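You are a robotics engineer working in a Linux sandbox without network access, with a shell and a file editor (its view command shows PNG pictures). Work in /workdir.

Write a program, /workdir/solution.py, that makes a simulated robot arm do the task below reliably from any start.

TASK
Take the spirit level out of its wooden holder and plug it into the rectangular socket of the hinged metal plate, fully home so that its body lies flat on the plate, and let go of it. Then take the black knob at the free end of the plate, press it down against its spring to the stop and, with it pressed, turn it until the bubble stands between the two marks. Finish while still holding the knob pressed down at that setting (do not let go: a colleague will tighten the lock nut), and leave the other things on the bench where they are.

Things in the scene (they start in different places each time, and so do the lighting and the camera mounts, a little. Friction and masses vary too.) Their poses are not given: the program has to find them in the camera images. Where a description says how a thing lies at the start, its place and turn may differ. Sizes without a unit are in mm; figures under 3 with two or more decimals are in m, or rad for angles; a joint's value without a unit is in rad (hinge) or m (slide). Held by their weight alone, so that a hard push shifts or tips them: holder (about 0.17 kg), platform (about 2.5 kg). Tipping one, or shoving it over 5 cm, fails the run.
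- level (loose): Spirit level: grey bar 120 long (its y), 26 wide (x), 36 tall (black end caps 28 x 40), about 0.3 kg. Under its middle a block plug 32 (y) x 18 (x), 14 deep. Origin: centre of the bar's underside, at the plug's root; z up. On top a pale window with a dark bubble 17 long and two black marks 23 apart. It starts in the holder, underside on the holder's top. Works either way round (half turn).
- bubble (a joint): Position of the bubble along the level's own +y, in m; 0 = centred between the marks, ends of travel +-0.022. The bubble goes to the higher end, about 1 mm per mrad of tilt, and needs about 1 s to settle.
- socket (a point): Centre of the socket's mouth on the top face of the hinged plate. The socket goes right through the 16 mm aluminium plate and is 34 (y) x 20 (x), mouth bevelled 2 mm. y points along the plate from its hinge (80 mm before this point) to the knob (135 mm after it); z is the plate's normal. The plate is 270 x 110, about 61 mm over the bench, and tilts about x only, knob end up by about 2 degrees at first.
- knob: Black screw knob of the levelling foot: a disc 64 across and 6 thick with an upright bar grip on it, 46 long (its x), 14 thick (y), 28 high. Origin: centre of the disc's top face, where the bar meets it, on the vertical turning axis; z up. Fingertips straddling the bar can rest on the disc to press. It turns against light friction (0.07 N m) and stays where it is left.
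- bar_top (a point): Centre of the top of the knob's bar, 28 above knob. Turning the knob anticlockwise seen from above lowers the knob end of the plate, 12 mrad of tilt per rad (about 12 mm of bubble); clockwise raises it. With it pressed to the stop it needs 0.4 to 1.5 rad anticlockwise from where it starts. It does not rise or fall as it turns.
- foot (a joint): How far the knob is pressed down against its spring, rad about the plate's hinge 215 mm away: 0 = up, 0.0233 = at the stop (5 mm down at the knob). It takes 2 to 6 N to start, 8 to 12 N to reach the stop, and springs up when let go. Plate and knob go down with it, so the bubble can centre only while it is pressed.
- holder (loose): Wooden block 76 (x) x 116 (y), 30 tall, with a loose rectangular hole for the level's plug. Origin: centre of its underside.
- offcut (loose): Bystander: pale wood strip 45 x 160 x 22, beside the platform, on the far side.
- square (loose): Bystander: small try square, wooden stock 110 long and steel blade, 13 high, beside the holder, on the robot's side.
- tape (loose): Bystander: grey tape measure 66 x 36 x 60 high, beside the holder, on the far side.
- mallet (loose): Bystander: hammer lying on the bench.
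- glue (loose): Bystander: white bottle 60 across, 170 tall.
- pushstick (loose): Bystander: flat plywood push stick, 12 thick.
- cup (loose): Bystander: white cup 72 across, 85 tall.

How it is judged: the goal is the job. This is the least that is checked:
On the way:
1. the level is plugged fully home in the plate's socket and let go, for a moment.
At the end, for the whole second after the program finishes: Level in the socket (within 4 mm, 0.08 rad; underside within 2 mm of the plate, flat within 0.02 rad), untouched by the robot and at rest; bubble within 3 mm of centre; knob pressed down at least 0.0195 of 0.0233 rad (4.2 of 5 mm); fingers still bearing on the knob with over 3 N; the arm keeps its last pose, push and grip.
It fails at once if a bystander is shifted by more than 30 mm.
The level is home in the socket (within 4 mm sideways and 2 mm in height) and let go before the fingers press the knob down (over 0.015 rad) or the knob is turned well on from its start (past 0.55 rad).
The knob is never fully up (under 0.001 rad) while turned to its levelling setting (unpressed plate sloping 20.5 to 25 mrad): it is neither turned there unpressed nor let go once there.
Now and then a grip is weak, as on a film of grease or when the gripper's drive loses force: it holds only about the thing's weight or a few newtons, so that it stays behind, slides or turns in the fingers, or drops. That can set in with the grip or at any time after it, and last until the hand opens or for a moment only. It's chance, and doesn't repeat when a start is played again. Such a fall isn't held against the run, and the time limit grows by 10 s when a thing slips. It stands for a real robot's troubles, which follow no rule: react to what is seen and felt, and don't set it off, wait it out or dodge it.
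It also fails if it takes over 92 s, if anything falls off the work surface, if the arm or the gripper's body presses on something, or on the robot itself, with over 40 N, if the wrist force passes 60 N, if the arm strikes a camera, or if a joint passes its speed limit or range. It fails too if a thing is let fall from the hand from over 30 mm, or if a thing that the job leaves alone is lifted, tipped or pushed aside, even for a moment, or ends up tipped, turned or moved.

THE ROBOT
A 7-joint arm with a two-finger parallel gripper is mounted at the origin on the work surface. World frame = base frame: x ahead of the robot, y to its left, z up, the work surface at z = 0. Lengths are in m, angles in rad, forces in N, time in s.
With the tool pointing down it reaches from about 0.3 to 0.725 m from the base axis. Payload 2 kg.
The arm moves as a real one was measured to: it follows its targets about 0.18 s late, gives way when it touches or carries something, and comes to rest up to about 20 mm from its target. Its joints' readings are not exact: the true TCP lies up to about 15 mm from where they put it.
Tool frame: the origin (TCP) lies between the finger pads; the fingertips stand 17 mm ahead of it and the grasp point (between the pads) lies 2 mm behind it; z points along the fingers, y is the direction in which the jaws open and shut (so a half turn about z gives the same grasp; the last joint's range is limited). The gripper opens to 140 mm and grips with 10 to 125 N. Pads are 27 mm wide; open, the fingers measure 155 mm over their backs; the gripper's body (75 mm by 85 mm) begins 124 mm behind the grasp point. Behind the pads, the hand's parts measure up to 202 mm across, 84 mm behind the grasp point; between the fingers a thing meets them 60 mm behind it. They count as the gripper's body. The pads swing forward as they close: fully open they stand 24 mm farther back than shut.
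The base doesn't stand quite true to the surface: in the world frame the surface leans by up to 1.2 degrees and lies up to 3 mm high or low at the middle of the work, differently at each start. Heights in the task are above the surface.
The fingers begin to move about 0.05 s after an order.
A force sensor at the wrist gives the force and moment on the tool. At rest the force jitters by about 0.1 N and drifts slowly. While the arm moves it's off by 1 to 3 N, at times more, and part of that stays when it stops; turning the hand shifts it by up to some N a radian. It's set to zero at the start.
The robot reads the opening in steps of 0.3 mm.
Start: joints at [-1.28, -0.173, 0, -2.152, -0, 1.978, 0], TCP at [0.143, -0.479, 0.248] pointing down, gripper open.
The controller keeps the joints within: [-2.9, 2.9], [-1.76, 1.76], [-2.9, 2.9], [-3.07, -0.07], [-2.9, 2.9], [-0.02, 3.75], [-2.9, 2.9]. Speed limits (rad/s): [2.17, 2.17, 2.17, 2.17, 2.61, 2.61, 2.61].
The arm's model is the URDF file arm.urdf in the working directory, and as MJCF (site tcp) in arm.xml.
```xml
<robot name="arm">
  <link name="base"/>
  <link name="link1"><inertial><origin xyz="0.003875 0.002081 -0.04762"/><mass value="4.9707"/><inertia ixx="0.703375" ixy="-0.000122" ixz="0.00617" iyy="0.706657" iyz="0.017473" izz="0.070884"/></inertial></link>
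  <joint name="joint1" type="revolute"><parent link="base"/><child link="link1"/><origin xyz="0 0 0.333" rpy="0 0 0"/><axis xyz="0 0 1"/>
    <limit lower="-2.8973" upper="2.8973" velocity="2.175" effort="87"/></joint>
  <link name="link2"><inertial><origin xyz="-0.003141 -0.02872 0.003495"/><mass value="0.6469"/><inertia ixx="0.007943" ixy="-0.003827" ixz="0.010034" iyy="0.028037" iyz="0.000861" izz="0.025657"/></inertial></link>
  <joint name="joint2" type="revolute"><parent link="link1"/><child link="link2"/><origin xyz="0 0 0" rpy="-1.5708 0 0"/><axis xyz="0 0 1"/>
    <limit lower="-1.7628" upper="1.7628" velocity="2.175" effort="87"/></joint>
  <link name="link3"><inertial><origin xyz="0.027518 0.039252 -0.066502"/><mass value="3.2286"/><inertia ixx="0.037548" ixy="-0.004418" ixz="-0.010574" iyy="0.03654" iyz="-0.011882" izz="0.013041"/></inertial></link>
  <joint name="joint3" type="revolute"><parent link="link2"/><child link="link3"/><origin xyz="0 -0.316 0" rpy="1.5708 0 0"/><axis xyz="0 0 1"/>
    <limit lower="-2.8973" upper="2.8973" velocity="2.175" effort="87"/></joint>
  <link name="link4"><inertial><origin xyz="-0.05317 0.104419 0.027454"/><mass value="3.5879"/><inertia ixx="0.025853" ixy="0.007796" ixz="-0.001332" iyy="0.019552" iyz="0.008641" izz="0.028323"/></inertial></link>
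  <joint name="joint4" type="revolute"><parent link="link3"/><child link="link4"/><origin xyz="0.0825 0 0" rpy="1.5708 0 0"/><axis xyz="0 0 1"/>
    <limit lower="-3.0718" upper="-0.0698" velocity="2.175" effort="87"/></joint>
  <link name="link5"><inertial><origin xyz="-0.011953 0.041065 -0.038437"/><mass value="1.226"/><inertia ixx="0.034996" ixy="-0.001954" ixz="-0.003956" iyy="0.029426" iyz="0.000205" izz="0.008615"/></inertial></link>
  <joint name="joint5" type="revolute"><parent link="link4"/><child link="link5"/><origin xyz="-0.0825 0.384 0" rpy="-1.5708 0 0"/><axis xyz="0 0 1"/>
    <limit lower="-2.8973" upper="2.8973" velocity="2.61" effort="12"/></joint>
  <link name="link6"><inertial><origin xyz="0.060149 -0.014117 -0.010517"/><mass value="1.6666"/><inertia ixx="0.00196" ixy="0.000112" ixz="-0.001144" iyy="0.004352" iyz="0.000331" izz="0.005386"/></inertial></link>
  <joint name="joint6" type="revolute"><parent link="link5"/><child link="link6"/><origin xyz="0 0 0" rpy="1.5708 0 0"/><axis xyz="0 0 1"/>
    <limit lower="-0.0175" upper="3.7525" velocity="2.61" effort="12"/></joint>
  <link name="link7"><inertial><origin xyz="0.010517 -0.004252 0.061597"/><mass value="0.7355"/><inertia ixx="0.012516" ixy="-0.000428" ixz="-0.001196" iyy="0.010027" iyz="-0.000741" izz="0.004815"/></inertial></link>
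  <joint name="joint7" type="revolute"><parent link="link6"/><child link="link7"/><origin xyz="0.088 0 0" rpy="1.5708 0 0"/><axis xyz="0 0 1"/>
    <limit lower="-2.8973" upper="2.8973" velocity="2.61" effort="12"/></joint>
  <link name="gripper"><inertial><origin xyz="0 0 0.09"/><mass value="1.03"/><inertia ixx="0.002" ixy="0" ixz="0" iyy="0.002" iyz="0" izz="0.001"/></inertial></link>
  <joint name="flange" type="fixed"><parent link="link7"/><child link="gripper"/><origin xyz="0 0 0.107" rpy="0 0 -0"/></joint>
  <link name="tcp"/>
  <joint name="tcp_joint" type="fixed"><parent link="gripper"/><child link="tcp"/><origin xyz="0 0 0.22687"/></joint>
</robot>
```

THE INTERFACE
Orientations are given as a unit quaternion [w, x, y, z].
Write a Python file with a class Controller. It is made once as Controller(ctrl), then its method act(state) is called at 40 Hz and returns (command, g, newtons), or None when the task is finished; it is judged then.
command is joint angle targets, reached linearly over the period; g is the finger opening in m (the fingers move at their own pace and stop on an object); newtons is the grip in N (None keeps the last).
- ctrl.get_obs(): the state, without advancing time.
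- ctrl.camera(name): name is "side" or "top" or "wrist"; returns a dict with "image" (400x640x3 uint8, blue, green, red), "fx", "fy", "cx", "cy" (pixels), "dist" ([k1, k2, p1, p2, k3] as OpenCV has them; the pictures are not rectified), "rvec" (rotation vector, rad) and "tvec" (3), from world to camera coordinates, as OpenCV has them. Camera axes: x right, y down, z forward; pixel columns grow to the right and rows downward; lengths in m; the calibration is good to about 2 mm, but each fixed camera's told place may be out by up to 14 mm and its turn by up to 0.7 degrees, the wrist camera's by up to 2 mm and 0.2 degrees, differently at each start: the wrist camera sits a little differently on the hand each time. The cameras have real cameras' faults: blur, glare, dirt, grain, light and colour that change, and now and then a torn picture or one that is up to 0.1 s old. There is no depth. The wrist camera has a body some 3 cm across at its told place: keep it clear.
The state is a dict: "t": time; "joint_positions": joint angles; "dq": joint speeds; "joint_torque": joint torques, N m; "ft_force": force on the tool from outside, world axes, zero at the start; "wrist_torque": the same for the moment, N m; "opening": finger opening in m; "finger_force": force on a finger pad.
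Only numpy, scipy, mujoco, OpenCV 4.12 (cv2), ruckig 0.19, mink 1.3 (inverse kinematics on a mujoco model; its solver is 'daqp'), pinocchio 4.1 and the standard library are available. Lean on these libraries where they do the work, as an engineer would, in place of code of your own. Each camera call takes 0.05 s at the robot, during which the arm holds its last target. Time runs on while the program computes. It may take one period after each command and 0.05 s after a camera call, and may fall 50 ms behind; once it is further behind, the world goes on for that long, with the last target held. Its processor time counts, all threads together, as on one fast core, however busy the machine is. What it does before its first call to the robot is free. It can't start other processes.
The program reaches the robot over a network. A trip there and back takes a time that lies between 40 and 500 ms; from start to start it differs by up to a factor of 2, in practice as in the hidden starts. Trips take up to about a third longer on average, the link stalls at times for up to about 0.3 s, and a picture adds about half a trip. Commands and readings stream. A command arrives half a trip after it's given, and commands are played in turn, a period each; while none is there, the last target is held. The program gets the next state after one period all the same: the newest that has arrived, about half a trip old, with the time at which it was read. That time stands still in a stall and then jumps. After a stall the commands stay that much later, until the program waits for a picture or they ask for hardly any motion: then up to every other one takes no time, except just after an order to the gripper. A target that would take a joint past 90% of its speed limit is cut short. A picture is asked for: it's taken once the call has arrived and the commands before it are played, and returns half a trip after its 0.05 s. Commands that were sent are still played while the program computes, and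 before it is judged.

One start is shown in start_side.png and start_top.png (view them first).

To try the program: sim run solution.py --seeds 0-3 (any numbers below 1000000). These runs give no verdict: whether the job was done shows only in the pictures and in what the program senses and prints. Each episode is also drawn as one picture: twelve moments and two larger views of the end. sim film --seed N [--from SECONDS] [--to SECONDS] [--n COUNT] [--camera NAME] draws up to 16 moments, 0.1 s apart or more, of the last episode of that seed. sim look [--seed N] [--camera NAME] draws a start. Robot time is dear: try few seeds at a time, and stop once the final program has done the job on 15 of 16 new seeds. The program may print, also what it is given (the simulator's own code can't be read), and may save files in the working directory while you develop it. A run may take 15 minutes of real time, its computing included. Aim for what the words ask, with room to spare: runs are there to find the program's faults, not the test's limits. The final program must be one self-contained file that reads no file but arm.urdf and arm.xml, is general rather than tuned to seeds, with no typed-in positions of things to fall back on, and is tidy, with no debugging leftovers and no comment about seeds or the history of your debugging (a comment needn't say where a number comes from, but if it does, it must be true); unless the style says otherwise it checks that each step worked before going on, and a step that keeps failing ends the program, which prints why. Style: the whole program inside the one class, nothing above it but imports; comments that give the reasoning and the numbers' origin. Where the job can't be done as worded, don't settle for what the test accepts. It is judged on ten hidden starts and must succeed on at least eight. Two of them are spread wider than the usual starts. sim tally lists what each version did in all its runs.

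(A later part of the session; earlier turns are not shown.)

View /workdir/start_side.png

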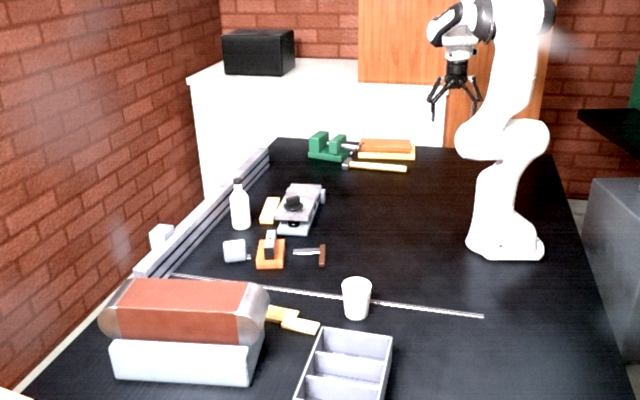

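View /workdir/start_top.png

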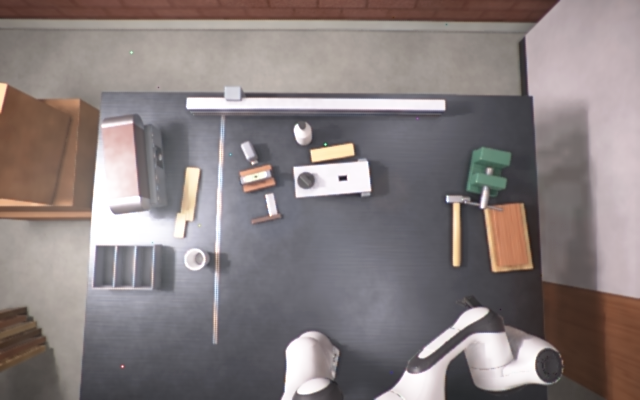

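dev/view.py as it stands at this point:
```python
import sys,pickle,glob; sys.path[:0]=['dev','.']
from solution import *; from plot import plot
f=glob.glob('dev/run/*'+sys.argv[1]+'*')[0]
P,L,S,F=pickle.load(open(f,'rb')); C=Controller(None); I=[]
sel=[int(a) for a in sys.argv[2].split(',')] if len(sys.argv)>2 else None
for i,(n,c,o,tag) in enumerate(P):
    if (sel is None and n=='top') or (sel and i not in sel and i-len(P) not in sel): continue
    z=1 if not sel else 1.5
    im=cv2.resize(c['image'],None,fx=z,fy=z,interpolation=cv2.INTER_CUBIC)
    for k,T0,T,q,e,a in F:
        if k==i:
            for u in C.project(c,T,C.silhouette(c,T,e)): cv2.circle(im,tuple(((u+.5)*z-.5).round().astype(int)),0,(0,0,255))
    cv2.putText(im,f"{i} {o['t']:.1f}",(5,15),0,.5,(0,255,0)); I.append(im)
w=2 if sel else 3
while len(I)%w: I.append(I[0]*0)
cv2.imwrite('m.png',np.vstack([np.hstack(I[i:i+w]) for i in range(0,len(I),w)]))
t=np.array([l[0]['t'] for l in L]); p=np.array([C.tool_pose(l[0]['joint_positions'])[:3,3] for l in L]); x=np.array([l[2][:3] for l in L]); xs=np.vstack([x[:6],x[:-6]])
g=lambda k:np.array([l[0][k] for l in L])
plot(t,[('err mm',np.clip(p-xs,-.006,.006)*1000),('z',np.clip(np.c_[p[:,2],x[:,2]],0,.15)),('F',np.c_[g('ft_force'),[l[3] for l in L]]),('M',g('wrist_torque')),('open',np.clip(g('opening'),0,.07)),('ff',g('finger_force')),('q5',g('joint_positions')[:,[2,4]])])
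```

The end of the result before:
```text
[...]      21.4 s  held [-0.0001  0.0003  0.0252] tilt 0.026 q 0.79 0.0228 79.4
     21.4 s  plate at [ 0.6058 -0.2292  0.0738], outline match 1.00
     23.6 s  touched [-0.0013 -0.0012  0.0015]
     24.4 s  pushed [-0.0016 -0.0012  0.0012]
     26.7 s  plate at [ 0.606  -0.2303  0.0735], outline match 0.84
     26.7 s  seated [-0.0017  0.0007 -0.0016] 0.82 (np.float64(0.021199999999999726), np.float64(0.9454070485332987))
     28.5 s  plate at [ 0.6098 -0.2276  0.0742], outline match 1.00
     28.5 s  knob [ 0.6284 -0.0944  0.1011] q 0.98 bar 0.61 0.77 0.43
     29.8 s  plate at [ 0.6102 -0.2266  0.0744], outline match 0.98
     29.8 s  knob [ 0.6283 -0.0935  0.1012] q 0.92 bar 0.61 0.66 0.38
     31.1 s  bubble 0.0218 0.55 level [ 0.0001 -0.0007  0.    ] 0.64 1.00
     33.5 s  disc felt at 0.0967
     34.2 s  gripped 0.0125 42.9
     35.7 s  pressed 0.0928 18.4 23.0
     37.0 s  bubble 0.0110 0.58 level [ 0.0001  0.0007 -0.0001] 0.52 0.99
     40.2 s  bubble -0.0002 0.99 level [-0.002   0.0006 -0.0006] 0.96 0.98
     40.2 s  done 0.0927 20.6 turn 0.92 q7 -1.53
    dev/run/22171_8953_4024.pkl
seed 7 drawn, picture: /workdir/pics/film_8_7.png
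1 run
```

```bash
cd /workdir; python3 dev/view.py 8953
```

View /workdir/m.png

View /workdir/p.png

View /workdir/pics/film_8_7.png

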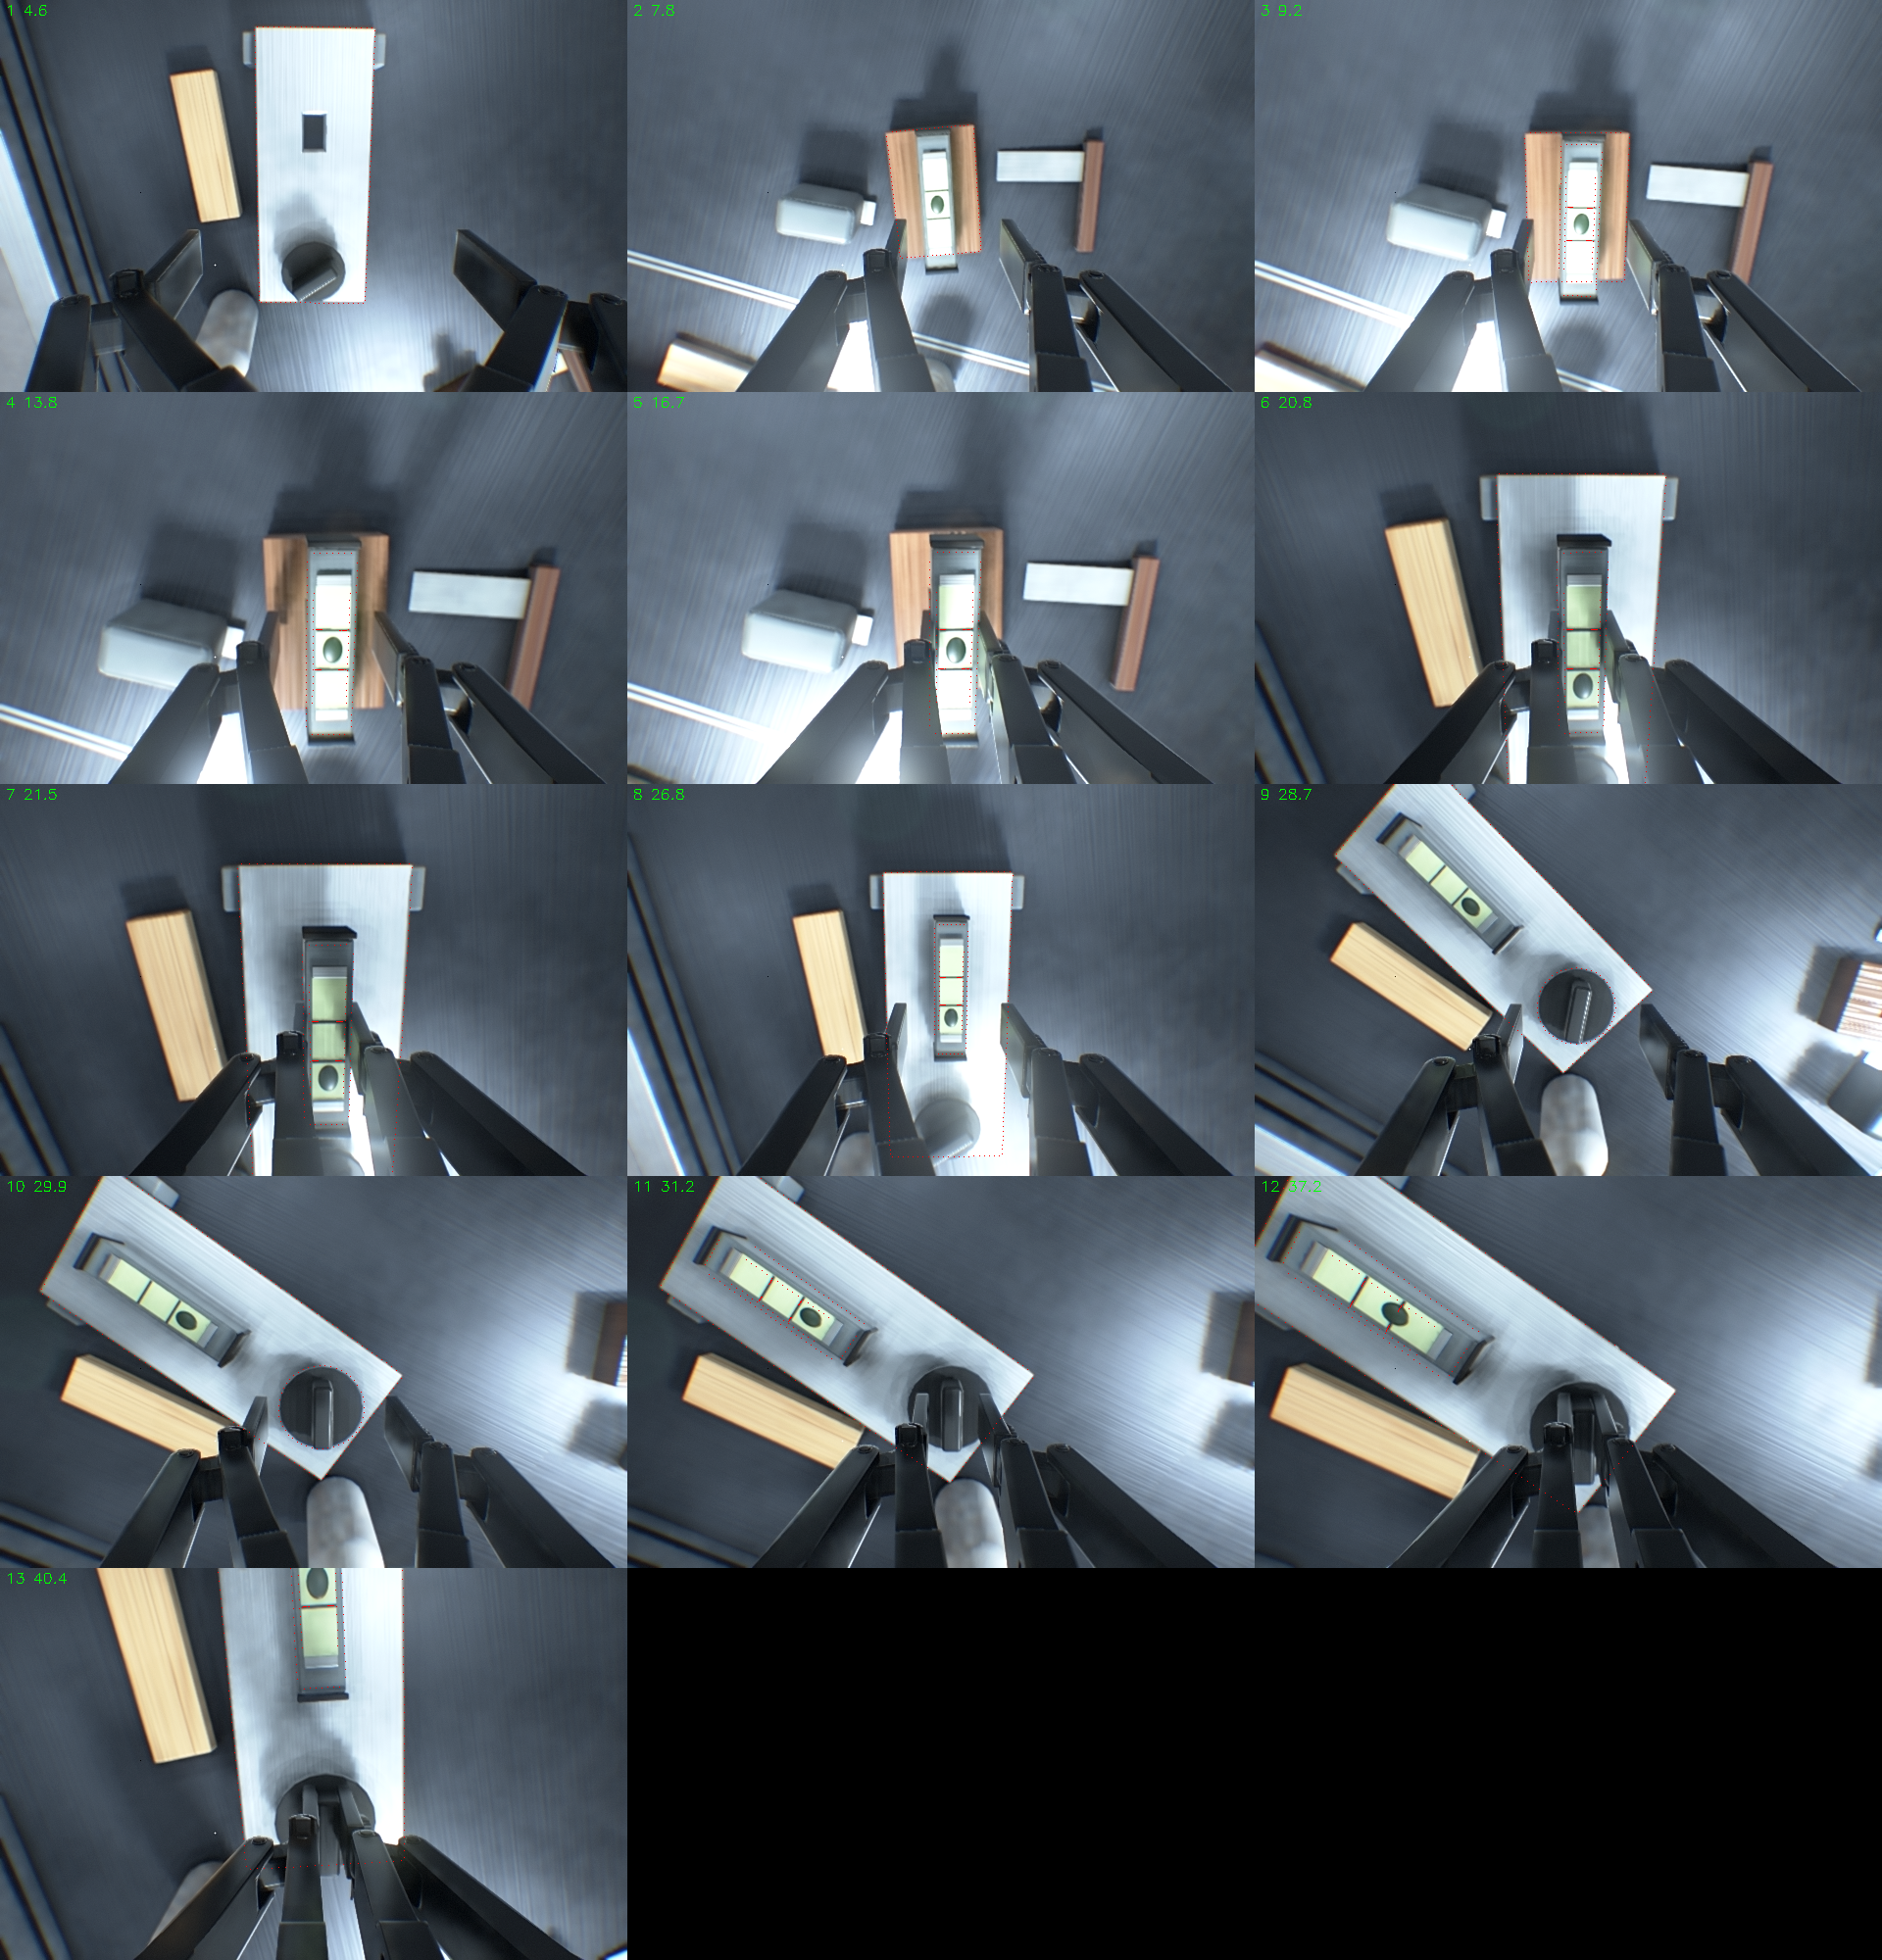

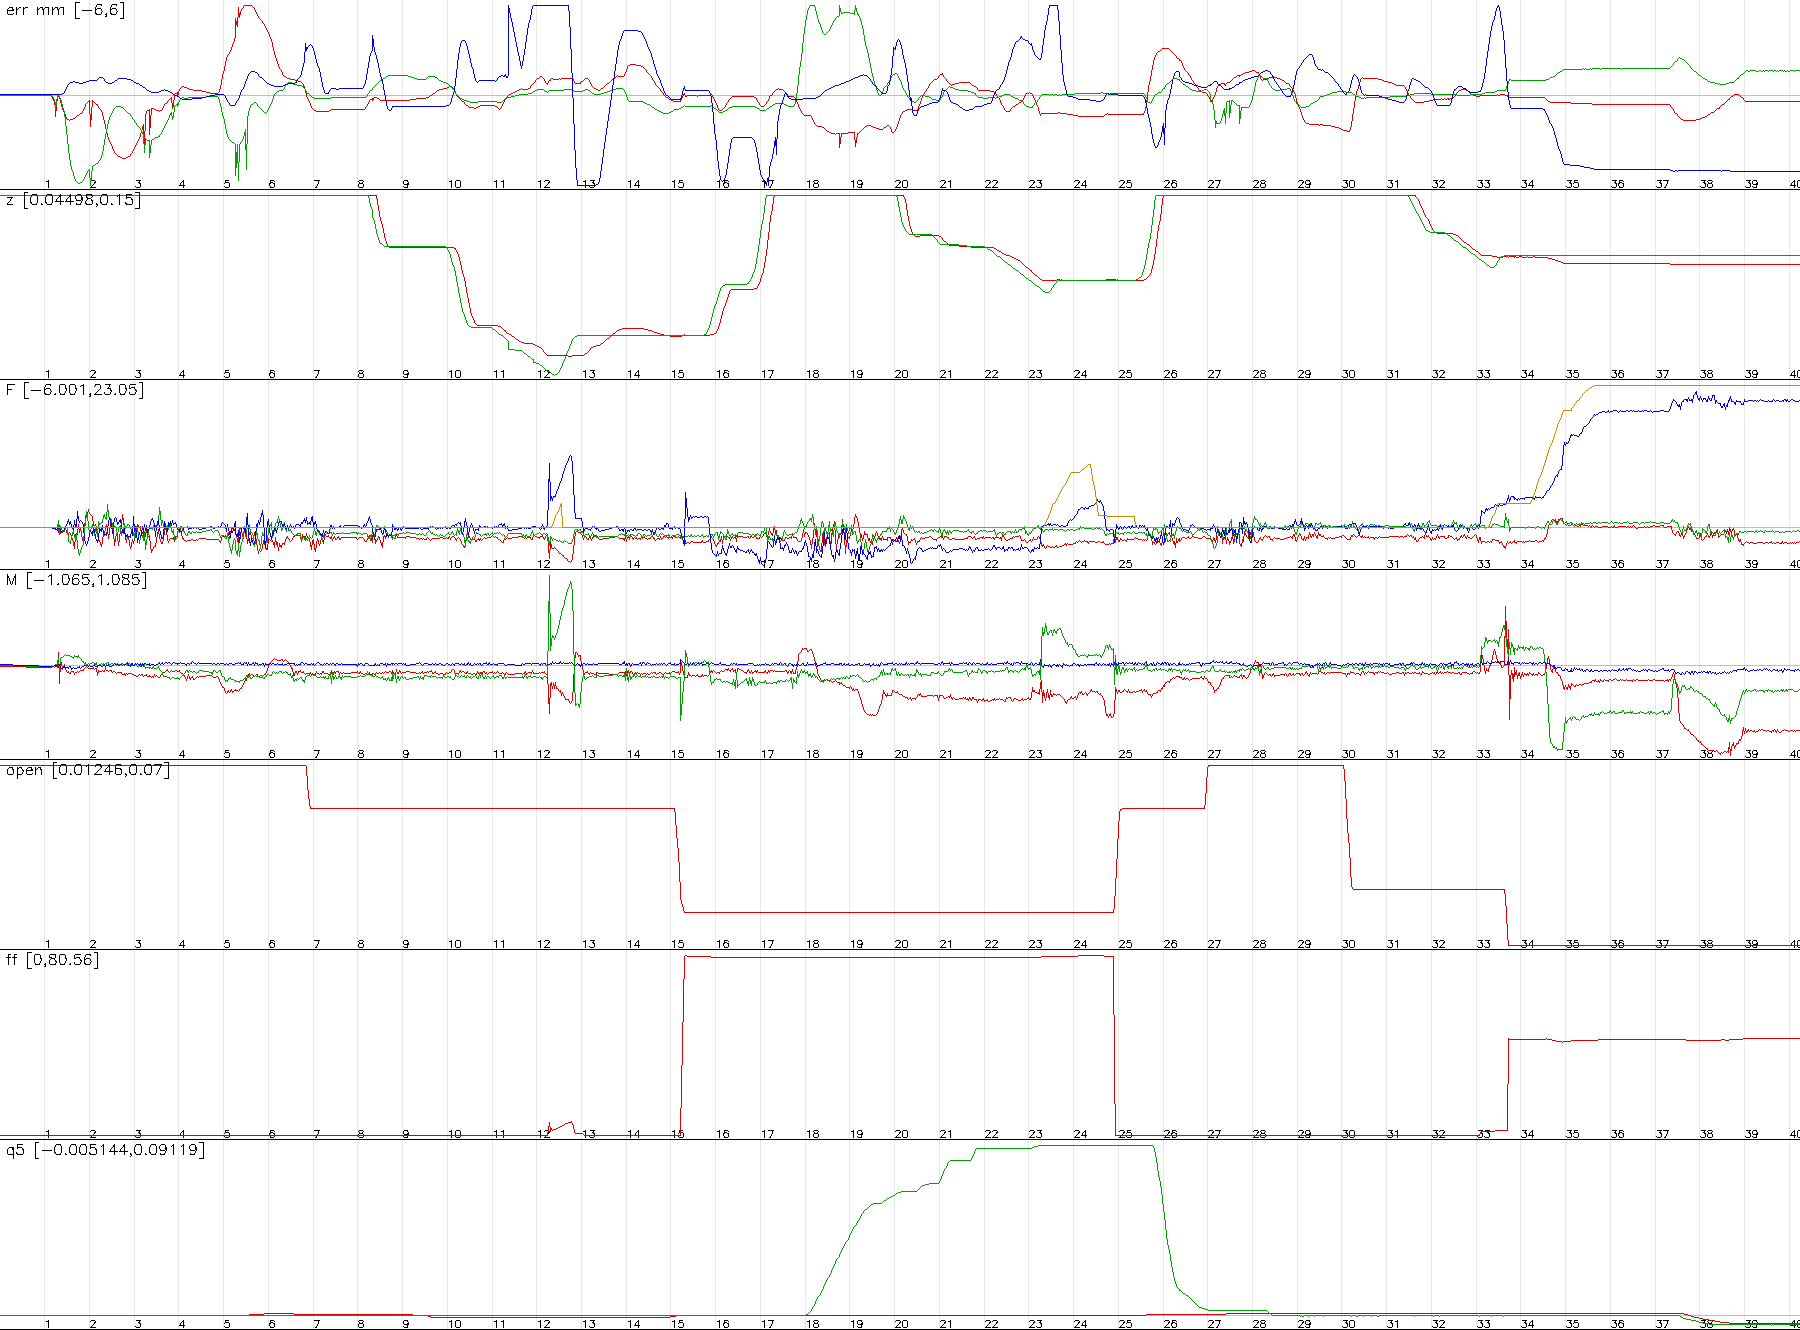

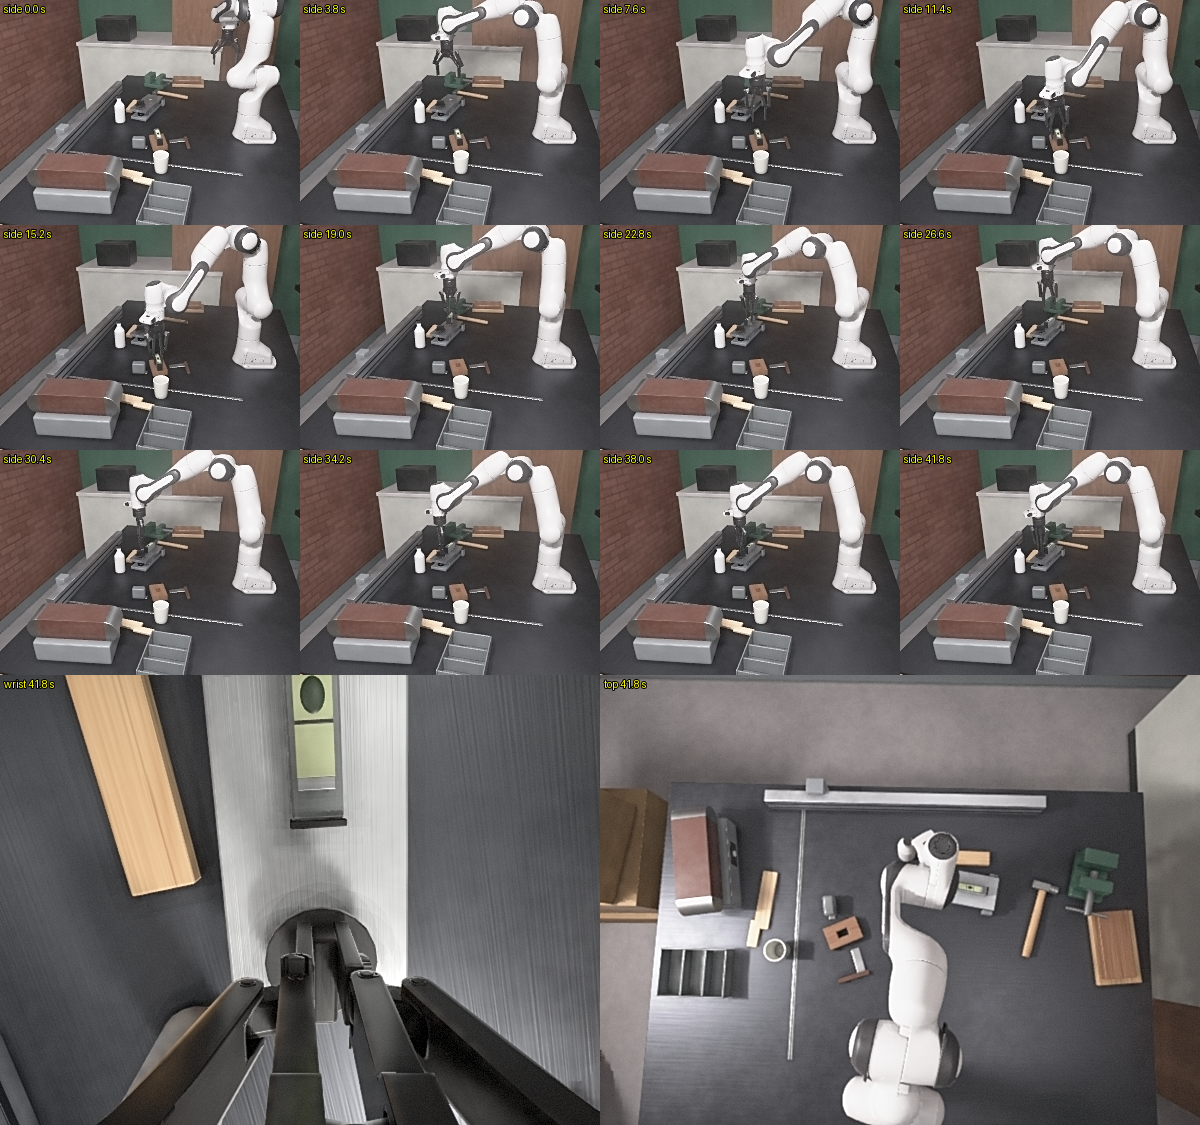

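```bash
cd /workdir; python3 dev/view.py 8953 7,8,11,12
```

View /workdir/m.png

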